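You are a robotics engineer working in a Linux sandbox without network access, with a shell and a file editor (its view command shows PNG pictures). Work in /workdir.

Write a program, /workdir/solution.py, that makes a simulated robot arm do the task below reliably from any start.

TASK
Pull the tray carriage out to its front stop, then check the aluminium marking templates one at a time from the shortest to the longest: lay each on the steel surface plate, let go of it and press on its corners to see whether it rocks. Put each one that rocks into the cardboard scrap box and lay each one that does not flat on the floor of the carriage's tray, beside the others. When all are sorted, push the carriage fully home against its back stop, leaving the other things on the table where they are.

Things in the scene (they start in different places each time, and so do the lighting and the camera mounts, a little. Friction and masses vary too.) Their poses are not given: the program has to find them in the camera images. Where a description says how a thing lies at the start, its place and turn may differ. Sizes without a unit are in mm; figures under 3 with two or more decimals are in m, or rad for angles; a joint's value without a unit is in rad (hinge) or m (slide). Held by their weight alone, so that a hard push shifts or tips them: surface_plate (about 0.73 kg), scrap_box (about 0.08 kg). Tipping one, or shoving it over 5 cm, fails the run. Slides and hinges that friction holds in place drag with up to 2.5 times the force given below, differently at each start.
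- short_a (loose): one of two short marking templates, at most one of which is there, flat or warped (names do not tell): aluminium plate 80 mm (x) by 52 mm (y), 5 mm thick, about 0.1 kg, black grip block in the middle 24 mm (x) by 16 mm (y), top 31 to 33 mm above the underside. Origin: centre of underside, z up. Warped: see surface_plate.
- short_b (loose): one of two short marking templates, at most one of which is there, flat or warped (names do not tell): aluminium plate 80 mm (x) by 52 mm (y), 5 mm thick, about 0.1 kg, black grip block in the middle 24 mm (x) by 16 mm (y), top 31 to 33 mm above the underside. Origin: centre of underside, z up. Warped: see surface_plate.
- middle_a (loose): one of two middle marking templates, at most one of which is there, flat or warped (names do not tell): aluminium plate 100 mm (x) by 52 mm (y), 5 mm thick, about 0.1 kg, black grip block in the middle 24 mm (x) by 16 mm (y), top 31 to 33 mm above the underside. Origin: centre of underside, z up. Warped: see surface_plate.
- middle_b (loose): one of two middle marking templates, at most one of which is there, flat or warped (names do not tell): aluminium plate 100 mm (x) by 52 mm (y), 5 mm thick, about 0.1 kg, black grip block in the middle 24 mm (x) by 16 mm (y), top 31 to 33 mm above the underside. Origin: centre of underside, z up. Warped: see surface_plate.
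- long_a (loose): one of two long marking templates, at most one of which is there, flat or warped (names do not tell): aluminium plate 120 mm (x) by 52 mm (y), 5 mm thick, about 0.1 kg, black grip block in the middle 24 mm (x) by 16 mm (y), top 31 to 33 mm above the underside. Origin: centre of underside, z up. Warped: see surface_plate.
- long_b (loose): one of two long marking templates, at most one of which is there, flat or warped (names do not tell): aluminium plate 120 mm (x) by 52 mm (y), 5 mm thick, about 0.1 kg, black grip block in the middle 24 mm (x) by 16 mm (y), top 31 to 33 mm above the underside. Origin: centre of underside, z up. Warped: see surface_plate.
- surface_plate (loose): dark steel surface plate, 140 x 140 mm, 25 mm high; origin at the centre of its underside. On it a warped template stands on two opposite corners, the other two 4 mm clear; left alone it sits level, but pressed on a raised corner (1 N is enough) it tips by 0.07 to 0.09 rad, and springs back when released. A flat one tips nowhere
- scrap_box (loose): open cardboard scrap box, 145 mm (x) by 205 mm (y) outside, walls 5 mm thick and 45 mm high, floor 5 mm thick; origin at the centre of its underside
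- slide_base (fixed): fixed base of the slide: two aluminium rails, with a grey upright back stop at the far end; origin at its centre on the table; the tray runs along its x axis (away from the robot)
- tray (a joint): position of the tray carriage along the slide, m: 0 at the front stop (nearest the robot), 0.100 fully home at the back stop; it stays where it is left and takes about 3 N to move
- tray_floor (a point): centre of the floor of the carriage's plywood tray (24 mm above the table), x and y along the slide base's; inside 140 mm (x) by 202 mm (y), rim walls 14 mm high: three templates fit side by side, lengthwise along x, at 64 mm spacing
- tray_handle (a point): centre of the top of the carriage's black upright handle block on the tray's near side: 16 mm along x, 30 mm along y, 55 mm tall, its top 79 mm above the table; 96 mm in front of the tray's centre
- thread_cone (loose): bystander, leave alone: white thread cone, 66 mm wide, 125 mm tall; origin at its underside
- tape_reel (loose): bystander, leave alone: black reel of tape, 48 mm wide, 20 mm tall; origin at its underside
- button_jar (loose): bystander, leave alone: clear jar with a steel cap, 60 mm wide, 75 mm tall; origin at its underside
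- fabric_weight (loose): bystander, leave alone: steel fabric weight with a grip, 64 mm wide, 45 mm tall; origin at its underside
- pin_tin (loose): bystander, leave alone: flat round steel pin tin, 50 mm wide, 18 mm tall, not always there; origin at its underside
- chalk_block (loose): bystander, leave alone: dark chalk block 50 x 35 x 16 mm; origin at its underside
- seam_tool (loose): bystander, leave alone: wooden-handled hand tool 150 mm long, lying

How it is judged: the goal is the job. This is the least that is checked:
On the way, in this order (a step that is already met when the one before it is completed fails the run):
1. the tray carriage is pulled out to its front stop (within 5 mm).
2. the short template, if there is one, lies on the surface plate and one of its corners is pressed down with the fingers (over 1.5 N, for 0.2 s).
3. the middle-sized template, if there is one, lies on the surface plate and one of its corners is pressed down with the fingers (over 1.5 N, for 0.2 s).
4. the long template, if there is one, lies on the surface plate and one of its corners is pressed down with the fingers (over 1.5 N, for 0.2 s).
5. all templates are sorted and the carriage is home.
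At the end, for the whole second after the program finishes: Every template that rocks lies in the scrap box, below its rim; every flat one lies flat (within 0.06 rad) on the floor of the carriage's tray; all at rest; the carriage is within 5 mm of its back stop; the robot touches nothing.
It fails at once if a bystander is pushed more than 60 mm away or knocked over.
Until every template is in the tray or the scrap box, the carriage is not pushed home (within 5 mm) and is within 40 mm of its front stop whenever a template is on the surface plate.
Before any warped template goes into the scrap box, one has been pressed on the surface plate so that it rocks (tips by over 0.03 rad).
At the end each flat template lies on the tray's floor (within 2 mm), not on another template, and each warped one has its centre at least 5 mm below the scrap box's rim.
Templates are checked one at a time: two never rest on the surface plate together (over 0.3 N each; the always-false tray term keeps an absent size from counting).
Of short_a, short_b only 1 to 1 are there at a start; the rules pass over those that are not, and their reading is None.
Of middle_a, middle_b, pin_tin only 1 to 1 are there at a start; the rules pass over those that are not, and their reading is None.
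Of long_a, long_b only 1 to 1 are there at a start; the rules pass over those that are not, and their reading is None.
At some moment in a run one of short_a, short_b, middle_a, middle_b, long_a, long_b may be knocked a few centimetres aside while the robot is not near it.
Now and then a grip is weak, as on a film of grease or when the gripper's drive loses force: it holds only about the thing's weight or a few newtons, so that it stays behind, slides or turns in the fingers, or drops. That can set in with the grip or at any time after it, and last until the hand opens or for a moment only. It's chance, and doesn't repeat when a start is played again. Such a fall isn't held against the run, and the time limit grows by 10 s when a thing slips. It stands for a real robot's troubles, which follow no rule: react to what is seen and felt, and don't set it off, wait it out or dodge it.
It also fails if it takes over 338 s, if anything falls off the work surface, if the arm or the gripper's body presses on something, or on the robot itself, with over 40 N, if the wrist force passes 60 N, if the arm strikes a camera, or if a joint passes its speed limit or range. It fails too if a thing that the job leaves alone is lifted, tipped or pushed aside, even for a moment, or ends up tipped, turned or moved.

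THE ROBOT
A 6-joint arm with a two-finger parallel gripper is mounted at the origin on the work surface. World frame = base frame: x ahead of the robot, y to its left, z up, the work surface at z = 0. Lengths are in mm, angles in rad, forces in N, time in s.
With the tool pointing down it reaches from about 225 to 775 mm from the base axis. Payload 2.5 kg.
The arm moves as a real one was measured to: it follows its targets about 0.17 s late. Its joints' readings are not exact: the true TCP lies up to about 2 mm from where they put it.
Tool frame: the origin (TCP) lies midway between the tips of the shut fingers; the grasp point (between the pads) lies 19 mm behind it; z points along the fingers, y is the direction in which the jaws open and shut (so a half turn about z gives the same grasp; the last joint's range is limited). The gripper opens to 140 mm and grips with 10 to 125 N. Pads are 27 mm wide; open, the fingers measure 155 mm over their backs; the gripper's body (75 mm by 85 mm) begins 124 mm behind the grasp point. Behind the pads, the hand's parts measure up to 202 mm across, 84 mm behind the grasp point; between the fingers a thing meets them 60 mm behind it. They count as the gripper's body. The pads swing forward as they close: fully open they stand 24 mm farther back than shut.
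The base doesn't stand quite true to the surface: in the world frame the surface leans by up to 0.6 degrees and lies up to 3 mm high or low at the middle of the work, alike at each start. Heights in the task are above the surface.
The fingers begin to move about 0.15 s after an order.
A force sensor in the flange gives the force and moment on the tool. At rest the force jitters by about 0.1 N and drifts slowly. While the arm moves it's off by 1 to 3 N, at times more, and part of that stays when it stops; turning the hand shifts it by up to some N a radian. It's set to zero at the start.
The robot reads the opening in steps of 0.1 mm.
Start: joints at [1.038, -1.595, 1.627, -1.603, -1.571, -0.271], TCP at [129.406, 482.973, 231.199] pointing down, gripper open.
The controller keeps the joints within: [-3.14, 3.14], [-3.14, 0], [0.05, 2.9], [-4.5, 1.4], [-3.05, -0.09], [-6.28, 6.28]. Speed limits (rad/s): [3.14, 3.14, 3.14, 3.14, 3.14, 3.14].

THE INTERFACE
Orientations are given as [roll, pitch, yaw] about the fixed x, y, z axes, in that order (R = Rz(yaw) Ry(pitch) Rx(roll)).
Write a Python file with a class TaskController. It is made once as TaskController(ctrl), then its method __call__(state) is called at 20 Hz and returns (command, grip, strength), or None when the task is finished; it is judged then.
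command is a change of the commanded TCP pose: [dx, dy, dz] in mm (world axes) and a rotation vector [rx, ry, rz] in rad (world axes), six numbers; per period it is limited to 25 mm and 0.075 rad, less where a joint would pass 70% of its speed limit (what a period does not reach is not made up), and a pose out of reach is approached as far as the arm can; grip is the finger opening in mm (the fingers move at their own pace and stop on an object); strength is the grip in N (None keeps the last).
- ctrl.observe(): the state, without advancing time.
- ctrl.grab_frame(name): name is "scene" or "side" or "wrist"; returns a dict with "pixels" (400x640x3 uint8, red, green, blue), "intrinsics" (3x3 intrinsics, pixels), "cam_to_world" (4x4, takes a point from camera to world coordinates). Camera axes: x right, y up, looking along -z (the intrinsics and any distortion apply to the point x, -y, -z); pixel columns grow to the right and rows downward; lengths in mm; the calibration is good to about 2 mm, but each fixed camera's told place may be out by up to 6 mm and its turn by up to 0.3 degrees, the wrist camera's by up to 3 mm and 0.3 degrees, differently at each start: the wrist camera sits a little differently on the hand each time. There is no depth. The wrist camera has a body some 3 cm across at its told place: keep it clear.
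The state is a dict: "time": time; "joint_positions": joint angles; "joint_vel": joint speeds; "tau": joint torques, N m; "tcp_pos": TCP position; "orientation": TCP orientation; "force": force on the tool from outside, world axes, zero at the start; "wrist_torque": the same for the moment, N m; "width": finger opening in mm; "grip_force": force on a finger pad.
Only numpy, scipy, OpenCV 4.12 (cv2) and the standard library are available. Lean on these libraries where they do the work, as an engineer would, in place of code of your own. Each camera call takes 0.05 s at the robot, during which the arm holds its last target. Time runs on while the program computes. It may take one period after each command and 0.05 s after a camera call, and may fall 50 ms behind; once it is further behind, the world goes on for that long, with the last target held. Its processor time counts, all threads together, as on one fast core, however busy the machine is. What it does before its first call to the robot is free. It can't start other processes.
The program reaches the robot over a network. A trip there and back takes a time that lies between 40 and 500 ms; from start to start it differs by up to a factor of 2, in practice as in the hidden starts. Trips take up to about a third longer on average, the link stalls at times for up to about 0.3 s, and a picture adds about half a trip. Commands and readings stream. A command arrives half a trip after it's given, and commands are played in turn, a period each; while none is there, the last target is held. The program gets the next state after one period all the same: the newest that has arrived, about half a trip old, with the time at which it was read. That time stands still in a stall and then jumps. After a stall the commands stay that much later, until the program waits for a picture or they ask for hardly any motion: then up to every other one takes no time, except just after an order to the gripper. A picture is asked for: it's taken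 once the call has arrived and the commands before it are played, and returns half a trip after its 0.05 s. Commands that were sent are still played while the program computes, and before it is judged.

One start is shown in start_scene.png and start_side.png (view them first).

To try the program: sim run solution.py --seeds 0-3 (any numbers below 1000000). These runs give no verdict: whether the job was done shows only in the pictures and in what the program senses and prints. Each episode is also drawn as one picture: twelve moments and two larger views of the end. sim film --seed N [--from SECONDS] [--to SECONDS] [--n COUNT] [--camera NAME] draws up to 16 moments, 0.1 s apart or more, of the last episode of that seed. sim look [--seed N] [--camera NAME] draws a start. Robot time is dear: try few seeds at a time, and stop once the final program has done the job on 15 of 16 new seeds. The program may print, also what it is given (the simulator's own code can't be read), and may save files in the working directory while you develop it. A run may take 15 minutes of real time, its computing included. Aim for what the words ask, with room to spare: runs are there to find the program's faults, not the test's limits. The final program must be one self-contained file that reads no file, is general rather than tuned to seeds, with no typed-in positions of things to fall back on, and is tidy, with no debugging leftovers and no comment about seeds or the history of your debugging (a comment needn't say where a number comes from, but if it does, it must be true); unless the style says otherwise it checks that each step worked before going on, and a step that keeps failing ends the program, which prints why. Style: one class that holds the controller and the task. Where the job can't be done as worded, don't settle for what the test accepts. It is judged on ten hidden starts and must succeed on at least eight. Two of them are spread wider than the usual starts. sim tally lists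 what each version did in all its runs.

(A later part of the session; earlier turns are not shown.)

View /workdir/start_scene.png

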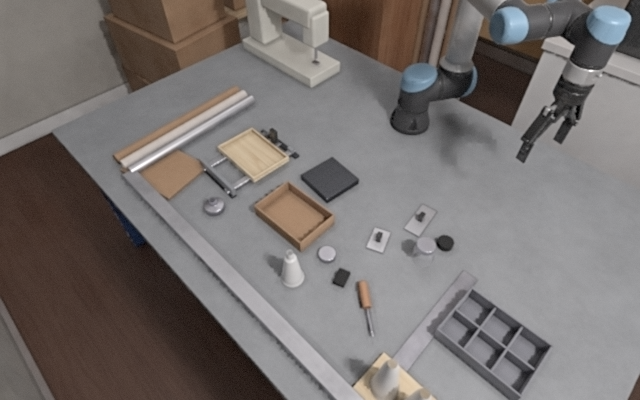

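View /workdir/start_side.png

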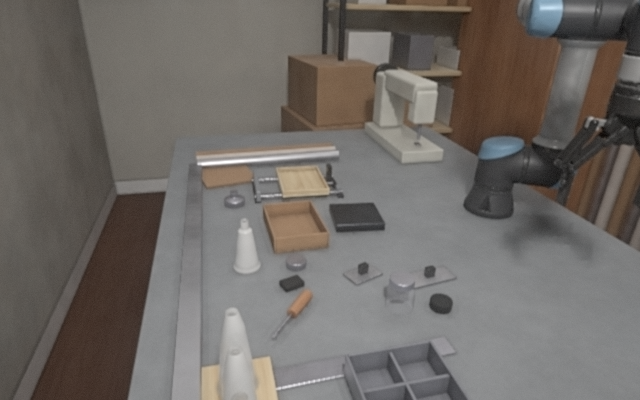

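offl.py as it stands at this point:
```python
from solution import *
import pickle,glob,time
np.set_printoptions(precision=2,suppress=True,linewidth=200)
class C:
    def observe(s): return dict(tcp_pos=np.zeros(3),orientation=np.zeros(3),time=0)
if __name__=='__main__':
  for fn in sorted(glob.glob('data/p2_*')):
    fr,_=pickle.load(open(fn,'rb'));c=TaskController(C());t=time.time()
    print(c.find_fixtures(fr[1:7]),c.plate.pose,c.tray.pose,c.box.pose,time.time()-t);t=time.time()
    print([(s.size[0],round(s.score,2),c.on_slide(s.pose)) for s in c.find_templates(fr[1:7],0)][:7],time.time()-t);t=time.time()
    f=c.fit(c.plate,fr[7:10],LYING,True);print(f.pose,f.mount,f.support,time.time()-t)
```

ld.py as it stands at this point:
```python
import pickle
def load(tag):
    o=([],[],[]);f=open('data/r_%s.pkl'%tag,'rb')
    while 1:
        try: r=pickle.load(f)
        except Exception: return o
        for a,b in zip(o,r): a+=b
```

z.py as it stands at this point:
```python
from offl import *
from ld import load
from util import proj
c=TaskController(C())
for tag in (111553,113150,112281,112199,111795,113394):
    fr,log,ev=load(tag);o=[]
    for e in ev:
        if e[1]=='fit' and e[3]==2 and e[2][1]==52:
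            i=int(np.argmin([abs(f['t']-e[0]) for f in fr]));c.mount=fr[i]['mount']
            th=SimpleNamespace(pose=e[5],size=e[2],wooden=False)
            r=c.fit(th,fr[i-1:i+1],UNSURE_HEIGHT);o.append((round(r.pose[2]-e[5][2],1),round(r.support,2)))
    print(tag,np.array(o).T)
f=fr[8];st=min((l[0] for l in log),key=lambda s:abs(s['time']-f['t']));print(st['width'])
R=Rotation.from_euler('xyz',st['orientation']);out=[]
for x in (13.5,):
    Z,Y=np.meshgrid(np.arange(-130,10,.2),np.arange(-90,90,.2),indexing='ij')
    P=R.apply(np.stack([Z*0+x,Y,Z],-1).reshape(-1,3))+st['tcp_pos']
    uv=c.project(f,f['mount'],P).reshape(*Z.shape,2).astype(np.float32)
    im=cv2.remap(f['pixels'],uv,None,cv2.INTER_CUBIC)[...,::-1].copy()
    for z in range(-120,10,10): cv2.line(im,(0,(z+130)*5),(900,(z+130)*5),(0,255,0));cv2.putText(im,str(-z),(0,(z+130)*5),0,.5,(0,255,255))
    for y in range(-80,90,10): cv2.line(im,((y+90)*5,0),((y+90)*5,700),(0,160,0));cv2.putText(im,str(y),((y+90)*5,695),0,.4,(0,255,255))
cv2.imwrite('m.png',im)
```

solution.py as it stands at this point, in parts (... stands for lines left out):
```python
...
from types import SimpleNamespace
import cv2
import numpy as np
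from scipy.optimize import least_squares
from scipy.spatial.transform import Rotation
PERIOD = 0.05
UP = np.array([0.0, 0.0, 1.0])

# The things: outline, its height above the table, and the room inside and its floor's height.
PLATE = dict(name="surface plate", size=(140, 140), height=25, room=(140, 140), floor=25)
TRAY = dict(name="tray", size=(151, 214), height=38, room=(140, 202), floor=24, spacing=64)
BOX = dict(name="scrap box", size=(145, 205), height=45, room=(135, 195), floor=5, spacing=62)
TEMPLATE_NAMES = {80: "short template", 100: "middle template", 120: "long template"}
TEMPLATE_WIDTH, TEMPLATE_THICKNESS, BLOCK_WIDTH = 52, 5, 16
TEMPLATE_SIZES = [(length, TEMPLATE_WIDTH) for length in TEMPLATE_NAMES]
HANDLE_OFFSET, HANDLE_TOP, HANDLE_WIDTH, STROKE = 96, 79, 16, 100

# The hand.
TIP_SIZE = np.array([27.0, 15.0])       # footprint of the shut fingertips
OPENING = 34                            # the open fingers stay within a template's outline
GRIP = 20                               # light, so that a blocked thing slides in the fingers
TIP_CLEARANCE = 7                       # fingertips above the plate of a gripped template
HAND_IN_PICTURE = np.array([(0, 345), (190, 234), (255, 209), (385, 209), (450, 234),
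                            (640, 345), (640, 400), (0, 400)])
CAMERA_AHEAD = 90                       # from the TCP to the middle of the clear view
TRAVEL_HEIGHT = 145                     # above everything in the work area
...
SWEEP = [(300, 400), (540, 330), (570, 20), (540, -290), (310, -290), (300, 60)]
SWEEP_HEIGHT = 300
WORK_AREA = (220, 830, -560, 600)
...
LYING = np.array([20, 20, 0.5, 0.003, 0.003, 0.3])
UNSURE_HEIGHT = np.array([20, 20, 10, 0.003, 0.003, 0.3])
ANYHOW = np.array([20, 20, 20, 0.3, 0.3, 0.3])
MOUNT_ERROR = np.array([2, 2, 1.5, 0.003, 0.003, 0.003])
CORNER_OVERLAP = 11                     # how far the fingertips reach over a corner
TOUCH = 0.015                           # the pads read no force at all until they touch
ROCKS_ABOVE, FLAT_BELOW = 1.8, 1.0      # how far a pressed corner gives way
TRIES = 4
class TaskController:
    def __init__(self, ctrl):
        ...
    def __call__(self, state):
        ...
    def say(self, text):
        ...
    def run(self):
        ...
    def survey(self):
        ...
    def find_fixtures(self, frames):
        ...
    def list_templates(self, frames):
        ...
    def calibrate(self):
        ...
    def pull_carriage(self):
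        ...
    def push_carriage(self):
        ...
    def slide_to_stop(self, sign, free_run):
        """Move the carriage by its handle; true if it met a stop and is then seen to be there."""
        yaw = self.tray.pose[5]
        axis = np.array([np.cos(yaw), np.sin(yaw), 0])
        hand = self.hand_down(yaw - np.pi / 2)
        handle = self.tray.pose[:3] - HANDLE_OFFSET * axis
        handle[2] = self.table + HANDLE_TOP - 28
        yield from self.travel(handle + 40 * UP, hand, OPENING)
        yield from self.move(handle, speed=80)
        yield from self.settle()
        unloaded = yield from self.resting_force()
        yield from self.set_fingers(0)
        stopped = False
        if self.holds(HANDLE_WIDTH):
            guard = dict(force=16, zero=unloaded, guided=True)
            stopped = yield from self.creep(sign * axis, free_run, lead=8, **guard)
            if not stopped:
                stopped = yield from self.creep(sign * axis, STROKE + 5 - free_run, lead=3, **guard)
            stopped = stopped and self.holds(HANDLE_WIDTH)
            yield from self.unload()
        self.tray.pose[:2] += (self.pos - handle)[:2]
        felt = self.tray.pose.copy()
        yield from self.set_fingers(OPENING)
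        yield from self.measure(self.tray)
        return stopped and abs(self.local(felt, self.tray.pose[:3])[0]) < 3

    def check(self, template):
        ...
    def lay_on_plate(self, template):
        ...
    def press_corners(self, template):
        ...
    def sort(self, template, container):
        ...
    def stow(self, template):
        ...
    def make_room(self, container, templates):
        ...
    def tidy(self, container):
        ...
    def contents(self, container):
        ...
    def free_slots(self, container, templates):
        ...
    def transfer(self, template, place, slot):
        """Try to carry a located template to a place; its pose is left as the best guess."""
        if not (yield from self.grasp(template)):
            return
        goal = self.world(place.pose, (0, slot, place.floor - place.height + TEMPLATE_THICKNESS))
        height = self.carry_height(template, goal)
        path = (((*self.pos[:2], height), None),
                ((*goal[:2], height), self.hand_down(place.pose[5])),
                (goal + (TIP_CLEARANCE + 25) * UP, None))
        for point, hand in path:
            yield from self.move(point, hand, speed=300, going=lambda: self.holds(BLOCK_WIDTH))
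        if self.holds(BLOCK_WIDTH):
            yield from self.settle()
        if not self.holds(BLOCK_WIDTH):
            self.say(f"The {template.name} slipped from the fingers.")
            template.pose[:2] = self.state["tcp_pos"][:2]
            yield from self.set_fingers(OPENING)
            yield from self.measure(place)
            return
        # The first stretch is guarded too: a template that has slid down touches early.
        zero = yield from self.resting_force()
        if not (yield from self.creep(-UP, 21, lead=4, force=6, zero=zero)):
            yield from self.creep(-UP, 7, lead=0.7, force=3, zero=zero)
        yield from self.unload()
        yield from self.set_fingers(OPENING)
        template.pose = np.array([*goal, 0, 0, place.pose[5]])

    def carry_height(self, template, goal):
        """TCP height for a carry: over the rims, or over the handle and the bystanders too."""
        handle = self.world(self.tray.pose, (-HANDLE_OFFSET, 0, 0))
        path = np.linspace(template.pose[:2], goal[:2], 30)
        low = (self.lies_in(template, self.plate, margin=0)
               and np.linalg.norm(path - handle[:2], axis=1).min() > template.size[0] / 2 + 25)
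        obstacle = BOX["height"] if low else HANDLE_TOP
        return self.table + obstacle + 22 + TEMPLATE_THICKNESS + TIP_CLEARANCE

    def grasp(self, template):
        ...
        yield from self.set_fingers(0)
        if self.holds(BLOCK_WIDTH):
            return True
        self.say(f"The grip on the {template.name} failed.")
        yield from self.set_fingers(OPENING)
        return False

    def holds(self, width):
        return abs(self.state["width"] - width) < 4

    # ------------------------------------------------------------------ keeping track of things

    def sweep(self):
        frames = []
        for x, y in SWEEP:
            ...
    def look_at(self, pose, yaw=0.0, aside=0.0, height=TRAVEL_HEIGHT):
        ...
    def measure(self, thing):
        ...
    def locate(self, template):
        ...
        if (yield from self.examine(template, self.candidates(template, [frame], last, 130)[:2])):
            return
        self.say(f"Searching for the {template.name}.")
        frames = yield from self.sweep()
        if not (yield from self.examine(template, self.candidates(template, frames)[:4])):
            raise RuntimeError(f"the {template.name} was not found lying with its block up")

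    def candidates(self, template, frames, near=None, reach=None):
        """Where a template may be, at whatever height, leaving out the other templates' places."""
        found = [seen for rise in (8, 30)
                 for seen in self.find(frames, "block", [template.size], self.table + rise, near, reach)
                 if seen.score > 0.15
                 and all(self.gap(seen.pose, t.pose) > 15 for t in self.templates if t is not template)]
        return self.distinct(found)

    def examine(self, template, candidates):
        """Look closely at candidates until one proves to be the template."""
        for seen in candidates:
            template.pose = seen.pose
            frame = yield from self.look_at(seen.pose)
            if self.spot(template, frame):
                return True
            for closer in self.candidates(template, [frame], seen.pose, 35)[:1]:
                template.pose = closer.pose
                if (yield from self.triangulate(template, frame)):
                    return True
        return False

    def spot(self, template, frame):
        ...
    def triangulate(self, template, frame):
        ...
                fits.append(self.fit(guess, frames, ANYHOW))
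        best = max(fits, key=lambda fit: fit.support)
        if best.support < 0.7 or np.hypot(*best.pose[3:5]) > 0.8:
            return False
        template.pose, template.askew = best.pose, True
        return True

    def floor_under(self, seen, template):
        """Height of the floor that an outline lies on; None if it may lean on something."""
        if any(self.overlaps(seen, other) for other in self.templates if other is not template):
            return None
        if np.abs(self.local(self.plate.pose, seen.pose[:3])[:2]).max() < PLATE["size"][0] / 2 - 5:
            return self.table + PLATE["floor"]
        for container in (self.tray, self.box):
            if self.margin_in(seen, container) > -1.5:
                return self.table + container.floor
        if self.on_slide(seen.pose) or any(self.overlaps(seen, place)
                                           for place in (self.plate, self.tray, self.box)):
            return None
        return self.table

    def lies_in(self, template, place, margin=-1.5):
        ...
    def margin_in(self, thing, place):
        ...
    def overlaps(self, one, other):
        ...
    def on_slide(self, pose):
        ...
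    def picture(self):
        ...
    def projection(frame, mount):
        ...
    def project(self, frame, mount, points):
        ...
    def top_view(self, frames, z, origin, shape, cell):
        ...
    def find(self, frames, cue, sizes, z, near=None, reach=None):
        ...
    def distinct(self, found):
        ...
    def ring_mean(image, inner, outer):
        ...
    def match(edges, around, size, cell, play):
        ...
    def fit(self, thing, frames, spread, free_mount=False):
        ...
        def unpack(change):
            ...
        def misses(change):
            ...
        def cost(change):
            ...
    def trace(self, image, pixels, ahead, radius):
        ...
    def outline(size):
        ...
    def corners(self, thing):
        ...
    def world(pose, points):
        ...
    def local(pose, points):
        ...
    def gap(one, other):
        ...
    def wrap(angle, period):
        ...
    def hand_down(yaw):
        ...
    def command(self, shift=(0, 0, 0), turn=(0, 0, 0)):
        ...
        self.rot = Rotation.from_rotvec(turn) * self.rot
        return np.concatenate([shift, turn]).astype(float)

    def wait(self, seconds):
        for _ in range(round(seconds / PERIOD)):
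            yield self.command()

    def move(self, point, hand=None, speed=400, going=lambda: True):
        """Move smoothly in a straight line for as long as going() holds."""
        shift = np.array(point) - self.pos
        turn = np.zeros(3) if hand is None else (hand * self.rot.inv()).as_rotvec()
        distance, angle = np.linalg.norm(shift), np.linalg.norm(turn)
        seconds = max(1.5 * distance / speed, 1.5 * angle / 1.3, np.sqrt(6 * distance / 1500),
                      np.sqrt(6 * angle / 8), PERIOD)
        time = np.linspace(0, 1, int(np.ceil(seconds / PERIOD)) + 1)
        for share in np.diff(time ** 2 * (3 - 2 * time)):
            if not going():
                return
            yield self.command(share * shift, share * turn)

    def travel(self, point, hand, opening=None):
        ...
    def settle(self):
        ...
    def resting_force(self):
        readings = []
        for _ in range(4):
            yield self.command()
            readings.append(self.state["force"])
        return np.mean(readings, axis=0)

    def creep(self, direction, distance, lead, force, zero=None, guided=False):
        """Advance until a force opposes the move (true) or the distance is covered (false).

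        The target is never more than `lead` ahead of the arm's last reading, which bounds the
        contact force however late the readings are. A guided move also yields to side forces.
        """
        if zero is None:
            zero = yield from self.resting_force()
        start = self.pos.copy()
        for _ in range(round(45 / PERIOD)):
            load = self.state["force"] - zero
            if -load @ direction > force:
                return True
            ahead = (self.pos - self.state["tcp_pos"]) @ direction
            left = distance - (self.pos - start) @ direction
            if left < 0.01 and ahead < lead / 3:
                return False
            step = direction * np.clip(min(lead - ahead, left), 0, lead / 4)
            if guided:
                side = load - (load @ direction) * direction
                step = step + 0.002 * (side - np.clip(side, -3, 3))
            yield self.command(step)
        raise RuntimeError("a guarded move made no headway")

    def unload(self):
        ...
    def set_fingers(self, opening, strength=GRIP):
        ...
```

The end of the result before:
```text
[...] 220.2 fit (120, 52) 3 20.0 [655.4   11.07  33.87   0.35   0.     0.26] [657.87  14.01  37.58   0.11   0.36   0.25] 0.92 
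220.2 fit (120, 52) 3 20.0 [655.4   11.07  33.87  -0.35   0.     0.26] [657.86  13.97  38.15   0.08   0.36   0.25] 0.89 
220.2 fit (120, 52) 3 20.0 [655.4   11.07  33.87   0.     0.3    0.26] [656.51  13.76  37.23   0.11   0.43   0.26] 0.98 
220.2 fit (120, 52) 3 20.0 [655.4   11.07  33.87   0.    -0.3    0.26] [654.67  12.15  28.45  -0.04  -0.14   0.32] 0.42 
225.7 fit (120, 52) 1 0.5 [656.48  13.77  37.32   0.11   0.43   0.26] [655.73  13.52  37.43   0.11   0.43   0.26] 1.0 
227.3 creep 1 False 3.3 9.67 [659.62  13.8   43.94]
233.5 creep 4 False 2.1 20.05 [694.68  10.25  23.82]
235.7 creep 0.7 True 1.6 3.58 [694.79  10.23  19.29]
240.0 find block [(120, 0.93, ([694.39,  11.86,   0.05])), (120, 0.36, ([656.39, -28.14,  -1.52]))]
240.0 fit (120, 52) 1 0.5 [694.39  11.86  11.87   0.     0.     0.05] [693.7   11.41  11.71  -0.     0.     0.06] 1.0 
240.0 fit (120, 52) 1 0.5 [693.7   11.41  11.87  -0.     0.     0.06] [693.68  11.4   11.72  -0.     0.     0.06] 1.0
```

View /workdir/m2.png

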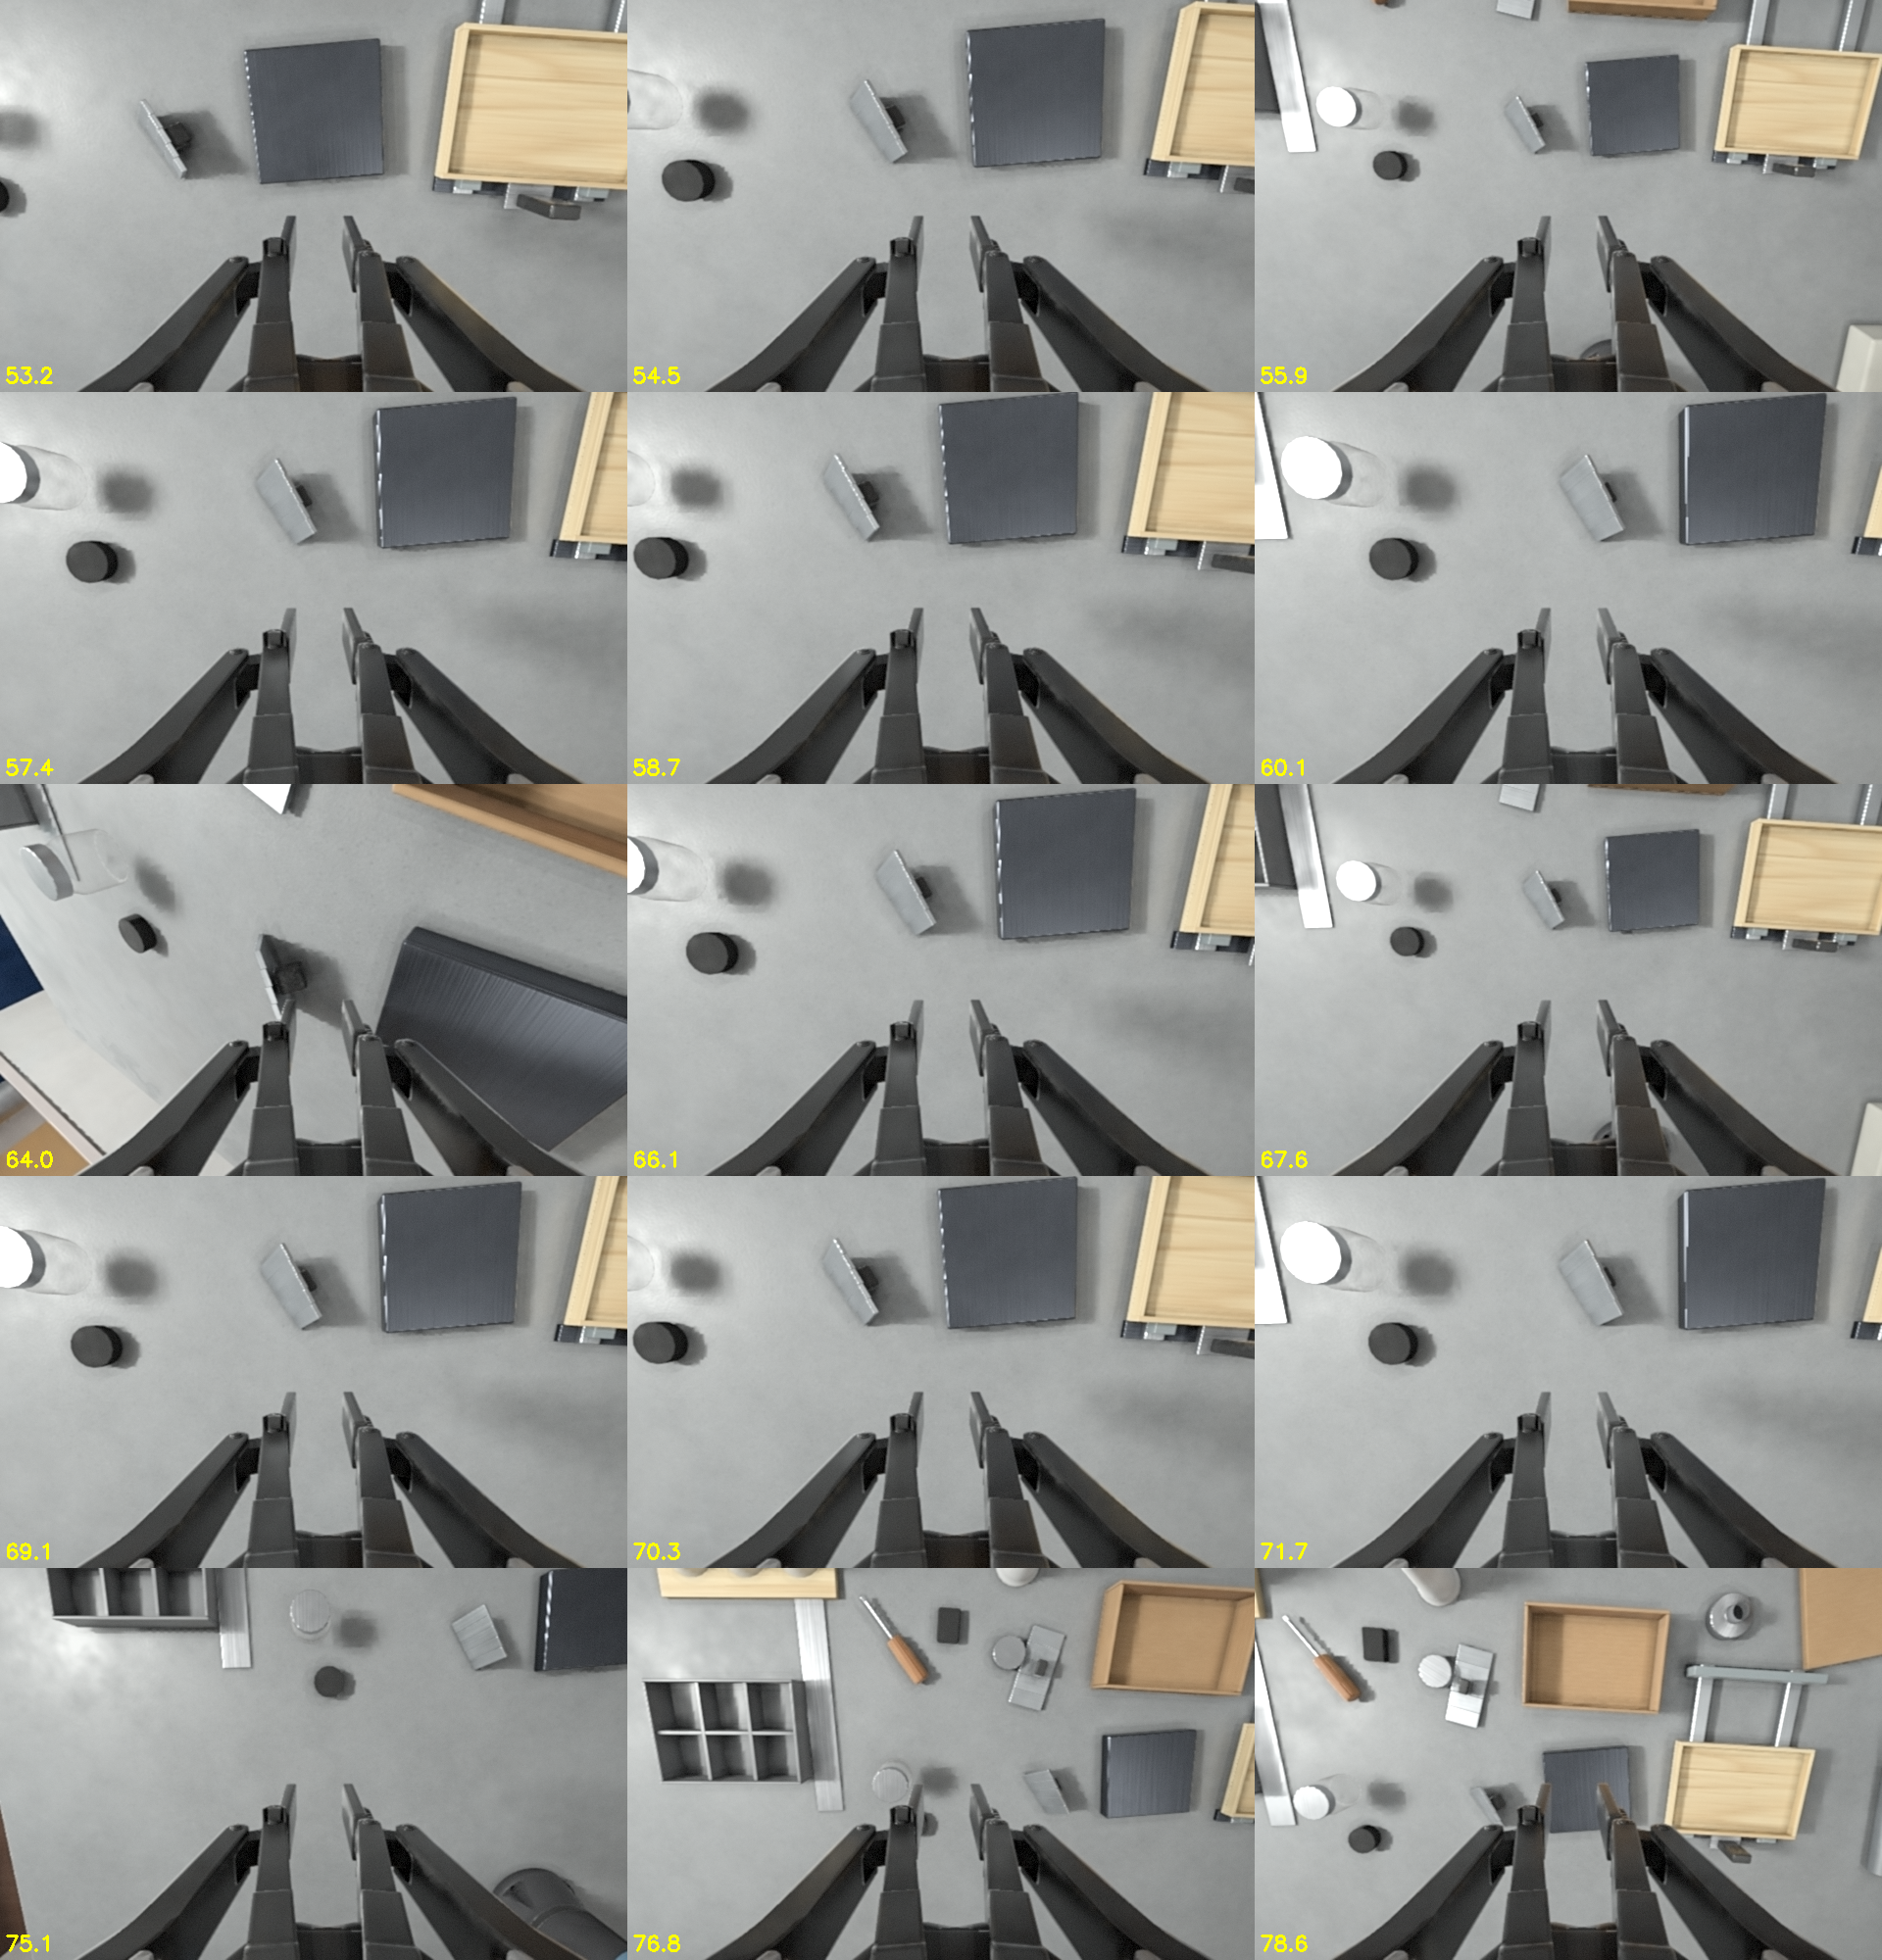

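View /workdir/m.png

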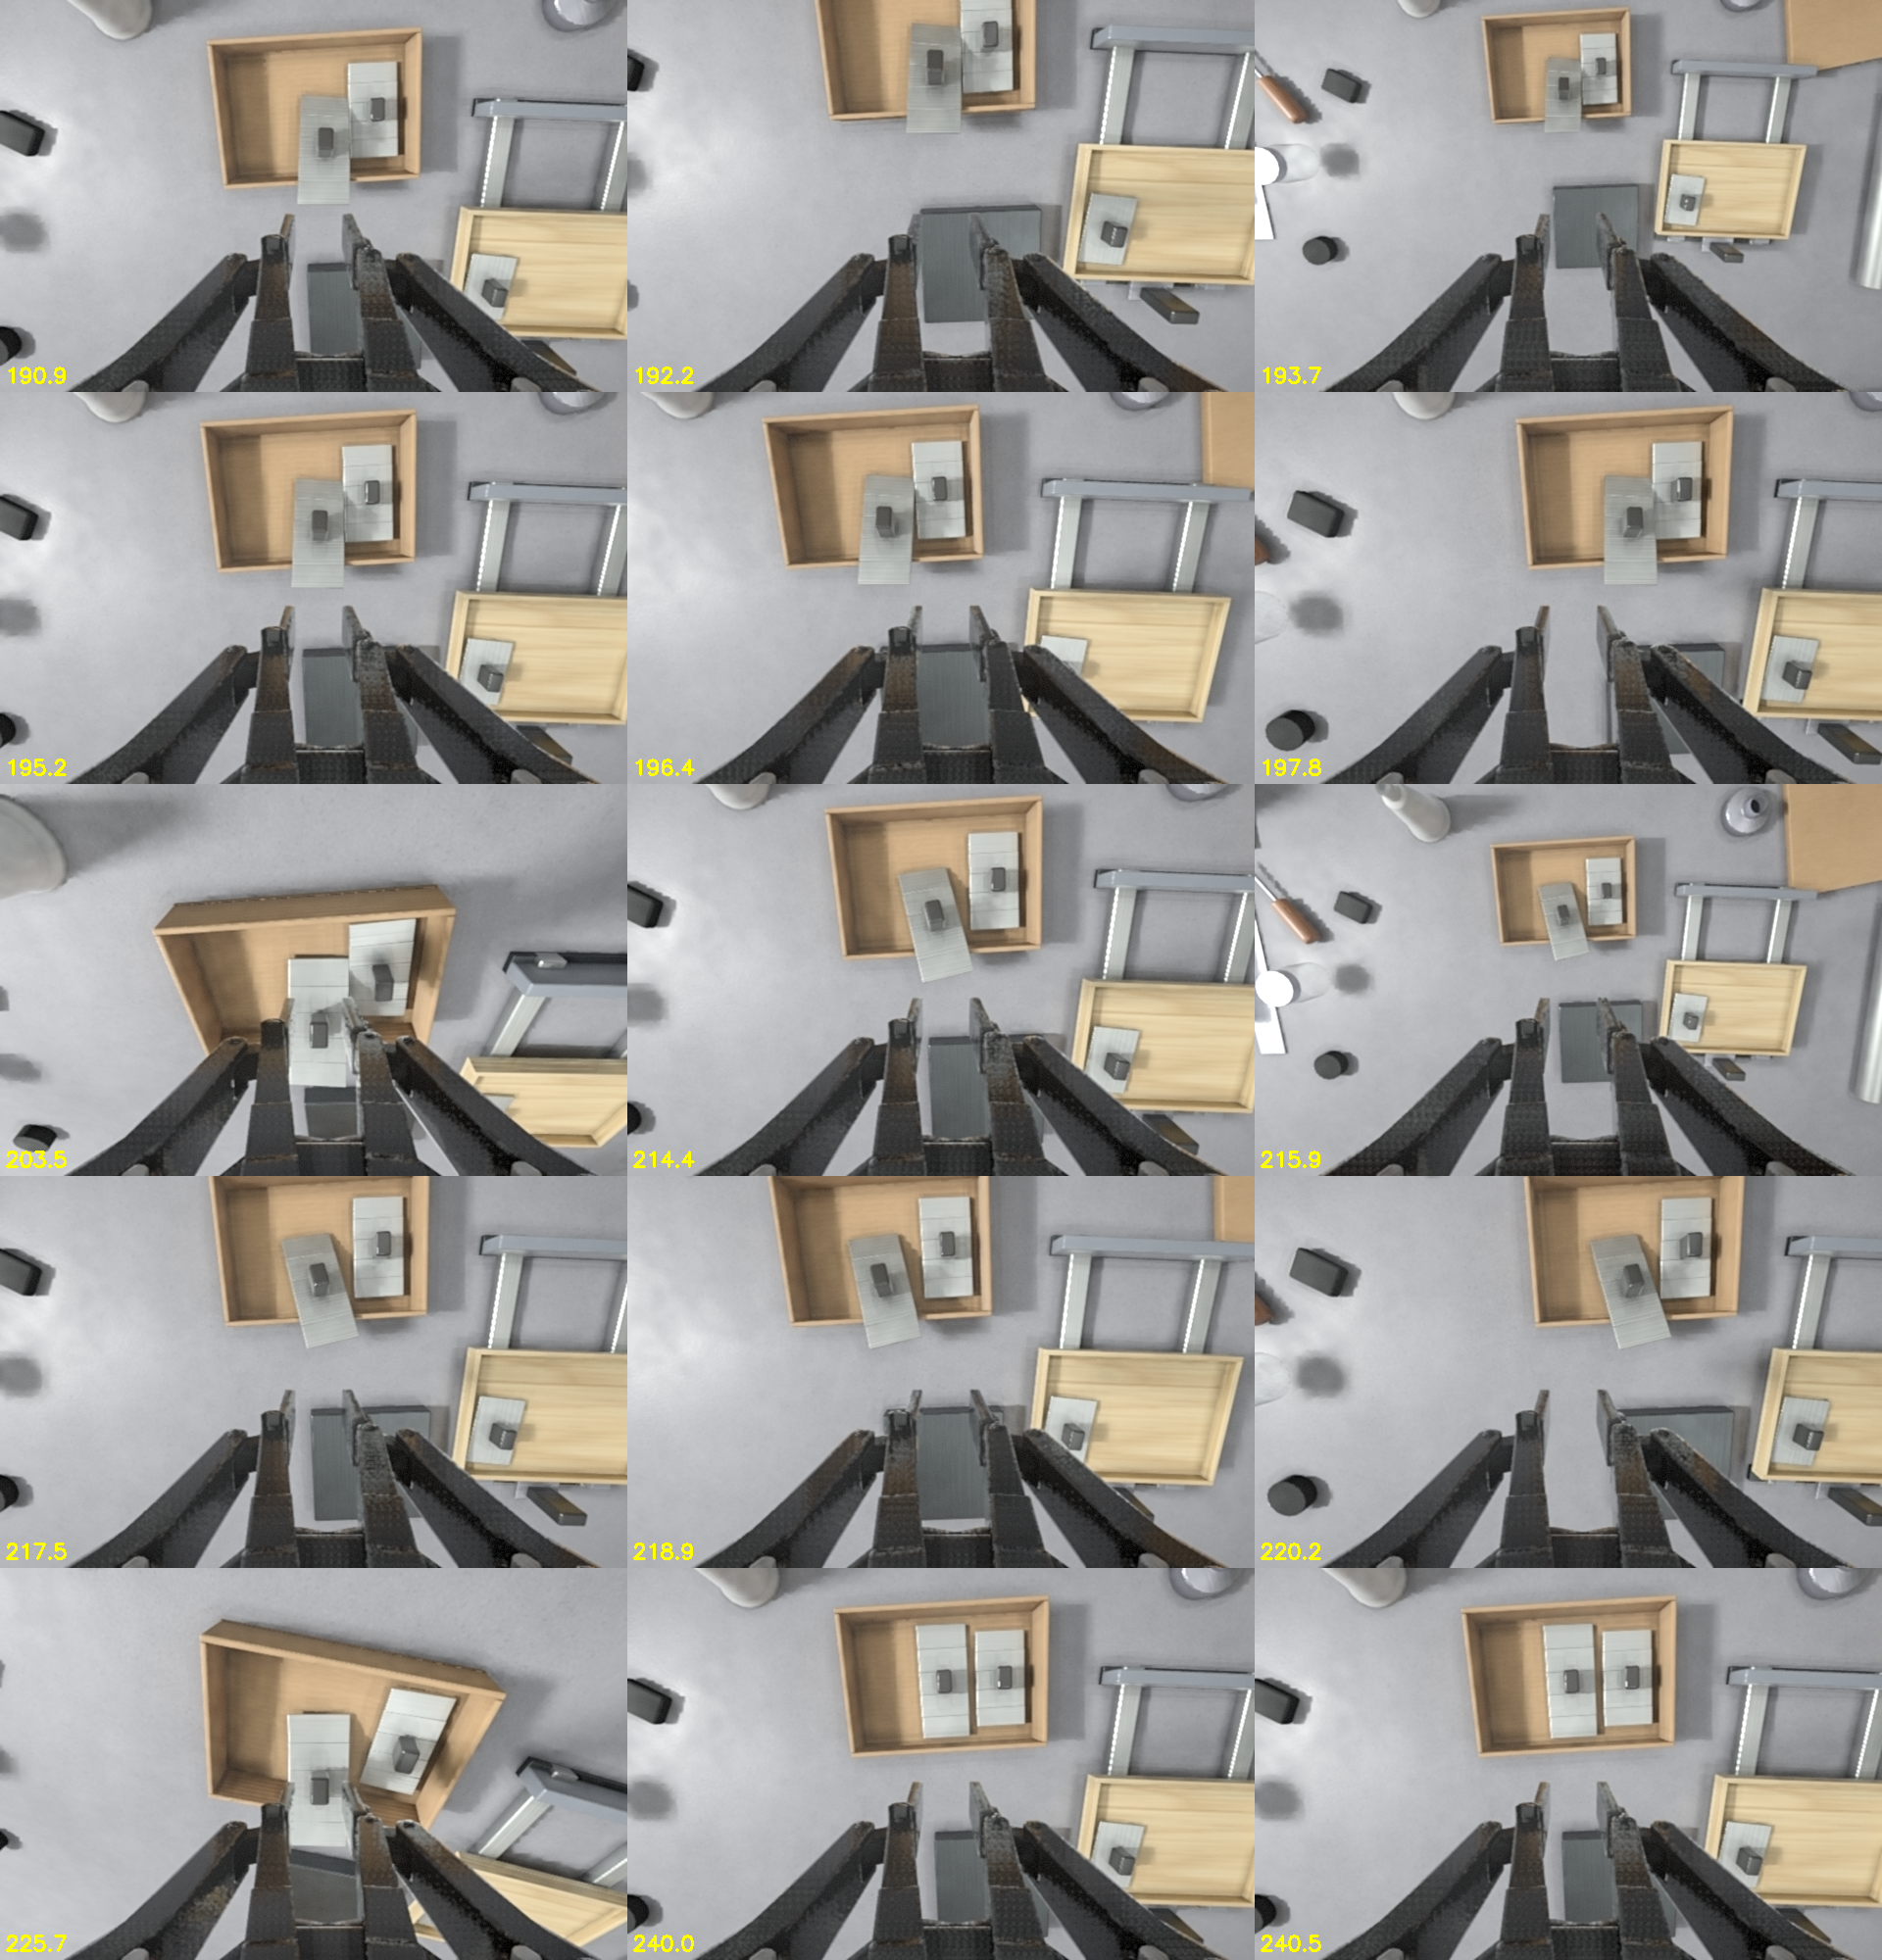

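```bash
cd /workdir; python3 - <<'E'
s=open('solution.py').read()
def cut(a,b,new):
    global s
    i=s.index(a);j=s.index(b,i);s=s[:i]+new+s[j:]
def rep(a,b):
    global s
    assert s.count(a)==1,(a,s.count(a));s=s.replace(a,b)
cut("    def candidates(","    def examine",'''    def candidates(self, template, frames, near=None, reach=None):
        """Where a template may be, level or leaning, leaving out the other templates' places."""
        length, width = template.size
        sizes = [(length, 0.85 * width), (0.87 * length, width), (length, width)]
        found = [seen for rise in (10, 32)
                 for seen in self.find(frames, "block", sizes, self.table + rise, near, reach)
                 if seen.score > 0.25
                 and all(self.gap(seen.pose, t.pose) > 20 for t in self.templates if t is not template)]
        return self.distinct(found)

''')
cut("        fits = []\n","    def floor_under",'''        fit = self.fit_leaning(template, frames)
        if fit is not None:
            template.pose, template.askew = fit.pose, True
        return fit is not None

    def fit_leaning(self, template, frames):
        """The best convincing fit over a range of heights and leans, or None."""
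        fits = []
        for rise in (15, 35):
            for lean in ((0, 0), (0.45, 0), (-0.45, 0), (0, 0.4), (0, -0.4)):
                pose = np.array([*template.pose[:2], self.table + rise, *lean, template.pose[5]])
                guess = SimpleNamespace(pose=pose, size=template.size, wooden=False)
                fits.append(self.fit(guess, frames, ANYHOW))
        fits = [fit for fit in fits if fit.support > 0.75 and np.hypot(*fit.pose[3:5]) < 0.8
                and all(self.shows_block(fit.pose, frame) for frame in frames)]
        return max(fits, key=lambda fit: fit.support, default=None)

    def shows_block(self, pose, frame):
        """Whether a picture has a dark block on a lighter plate where a template's pose puts them."""
        shades = []
        for x, y, z in ((7, 3, BLOCK_HEIGHT), (30, 18, 0)):
            points = self.world(pose, [(i * x, j * y, z) for i in (-1, 1) for j in (-1, 1)])
            pixels = self.project(frame, self.mount, points)[None].astype(np.float32)
            shades.append(cv2.remap(frame["pixels"], pixels, None, cv2.INTER_LINEAR).mean(axis=2))
        return shades[0].max() < 0.85 * np.median(shades[1])

''')
rep("TEMPLATE_WIDTH, TEMPLATE_THICKNESS, BLOCK_WIDTH = 52, 5, 16","TEMPLATE_WIDTH, TEMPLATE_THICKNESS, BLOCK_WIDTH, BLOCK_HEIGHT = 52, 5, 16, 27")
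cut("        path = (((","    def carry_height",'''        path = (((*self.pos[:2], height), None),
                ((*goal[:2], height), self.hand_down(place.pose[5])),
                (goal + (BLOCK_HEIGHT + 5) * UP, None))
        for point, hand in path:
            yield from self.move(point, hand, speed=300, holding=BLOCK_WIDTH)
        if self.holds(BLOCK_WIDTH):
            yield from self.settle()
            # The first stretch is guarded too: a template that has slid down touches early.
            guard = dict(zero=(yield from self.resting_force()), holding=BLOCK_WIDTH)
            if not (yield from self.creep(-UP, BLOCK_HEIGHT + 1 - TIP_CLEARANCE, 3.5, 6, **guard)):
                yield from self.creep(-UP, 7, 0.7, 3, **guard)
        held = self.holds(BLOCK_WIDTH)
        template.pose = np.array([*self.state["tcp_pos"][:2], goal[2], 0, 0, place.pose[5]])
        if held:
            yield from self.unload()
            yield from self.set_fingers(OPENING)
        else:
            self.say(f"The {template.name} slipped from the fingers.")
            yield from self.measure(place)

''')
rep('''    def holds(self, width):
        return abs(''','''    def holds(self, width):
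        """Whether the fingers stand at the width of what they should hold, if anything."""
        return width is None or abs(''')
rep('''speed=400, going=lambda: True):
        """Move smoothly in a straight line for as long as going() holds."""''','''speed=400, holding=None):
        """Move smoothly in a straight line; break off if a thing `holding` wide is lost."""''')
rep("if not going():","if not self.holds(holding):")
rep("zero=None, guided=False):","zero=None, holding=None, guided=False):")
rep('''        """Advance until a force opposes the move (true) or the distance is covered (false).
''','''        """Advance until a force opposes the move (true), the distance ends or the grip is lost.
''')
rep("if left < 0.01 and ahead < lead / 3:","if (left < 0.01 and ahead < lead / 3) or not self.holds(holding):")
cut("        stopped = False\n        if self.holds(HANDLE","        self.tray.pose[:2] +=",'''        guard = dict(force=16, zero=unloaded, holding=HANDLE_WIDTH, guided=True)
        stopped = ((yield from self.creep(sign * axis, free_run, lead=8, **guard))
                   or (yield from self.creep(sign * axis, STROKE + 5 - free_run, lead=3, **guard)))
        yield from self.unload()
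''')
rep("-UP, BLOCK_HEIGHT + 1 - TIP_CLEARANCE, 3.5, 6, **guard)):\n                yield from self.creep(-UP, 7, 0.7, 3, **guard)","-UP, 21, lead=3.5, force=6, **guard)):\n                yield from self.creep(-UP, 7, lead=0.7, force=3, **guard)")
open('solution.py','w').write(s)
E
cat > z.py <<'E'
from offl import *
from ld import load
c=TaskController(C());c.table=1.5
for tag in (113470,114845,113410,112770):
    fr,log,ev=load(tag);done=set()
    for e in ev:
        if e[1]=='fit' and e[3]==3 and e[0] not in done:
            done.add(e[0])
            i=int(np.argmin([abs(f['t']-e[0]) for f in fr]));c.mount=fr[i]['mount']
            th=SimpleNamespace(pose=e[5],size=e[2],wooden=False)
            old=max((x for x in ev if x[1]=='fit' and x[0]==e[0] and x[3]==3),key=lambda x:x[7])
            cs=c.candidates(th,[fr[i-2]],e[5],35);r=None;t=time.time()
            if cs: th.pose=cs[0].pose;r=c.fit_leaning(th,fr[i-2:i+1])
            print(tag,round(e[0],1),'old',old[6],old[7],'cand',[(x.size,round(x.score,2),x.pose[:2]) for x in cs[:1]],'new',r and (r.pose,round(r.support,2)),round(time.time()-t,1))
E
python3 z.py
```

```text
113470 60.1 old [460.72 116.05  15.08   0.6    0.37   0.41] 0.72 cand [((69.6, 52), np.float64(0.34), array([461.83, 124.78]))] new None 3.1
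113470 71.7 old [461.46 116.64  16.25   0.67   0.35   0.46] 0.65 cand [((69.6, 52), np.float64(0.32), array([460.6 , 123.93]))] new None 3.1
113470 89.8 old [523.55 597.69  42.31   0.02   0.11  -0.01] 0.73 cand [((80, 44.199999999999996), np.float64(0.61), array([521.88, 609.88]))] new None 2.4
113470 106.5 old [522.74 611.51  22.52   0.72  -0.    -0.07] 0.76 cand [((80, 44.199999999999996), np.float64(0.63), array([521.42, 609.57]))] new None 2.6
114845 154.0 old [688.19  22.19  33.34   0.11   0.36   0.06] 0.99 cand [((120, 52), np.float64(0.77), array([686.42,  22.64]))] new (array([688.21,  22.2 ,  33.36,   0.11,   0.36,   0.06]), np.float64(0.98)) 1.8
113410 59.8 old [472.14  94.99   6.76   0.     0.05  -0.03] 1.0 cand [((80, 52), np.float64(0.77), array([470.95,  95.59]))] new (array([472.11,  95.02,   6.91,   0.  ,   0.05,  -0.03]), np.float64(1.0)) 1.4
113410 185.3 old [687.72  -4.08  34.86   0.04   0.42  -0.03] 0.93 cand [((104.4, 52), np.float64(0.51), array([684.59,  -3.39]))] new (array([687.71,  -4.07,  34.84,   0.04,   0.42,  -0.03]), np.float64(0.93)) 1.9
112770 197.8 old [681.18   2.85  25.49   0.01   0.44  -0.02] 0.72 cand [((120, 52), np.float64(0.29), array([683.26,   3.77]))] new None 2.3
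112770 220.2 old [656.48  13.77  37.32   0.11   0.43   0.26] 0.98 cand [((120, 52), np.float64(0.54), array([656.01,  11.68]))] new (array([656.5 ,  13.78,  37.05,   0.1 ,   0.43,   0.26]), np.float64(0.98)) 1.8
```

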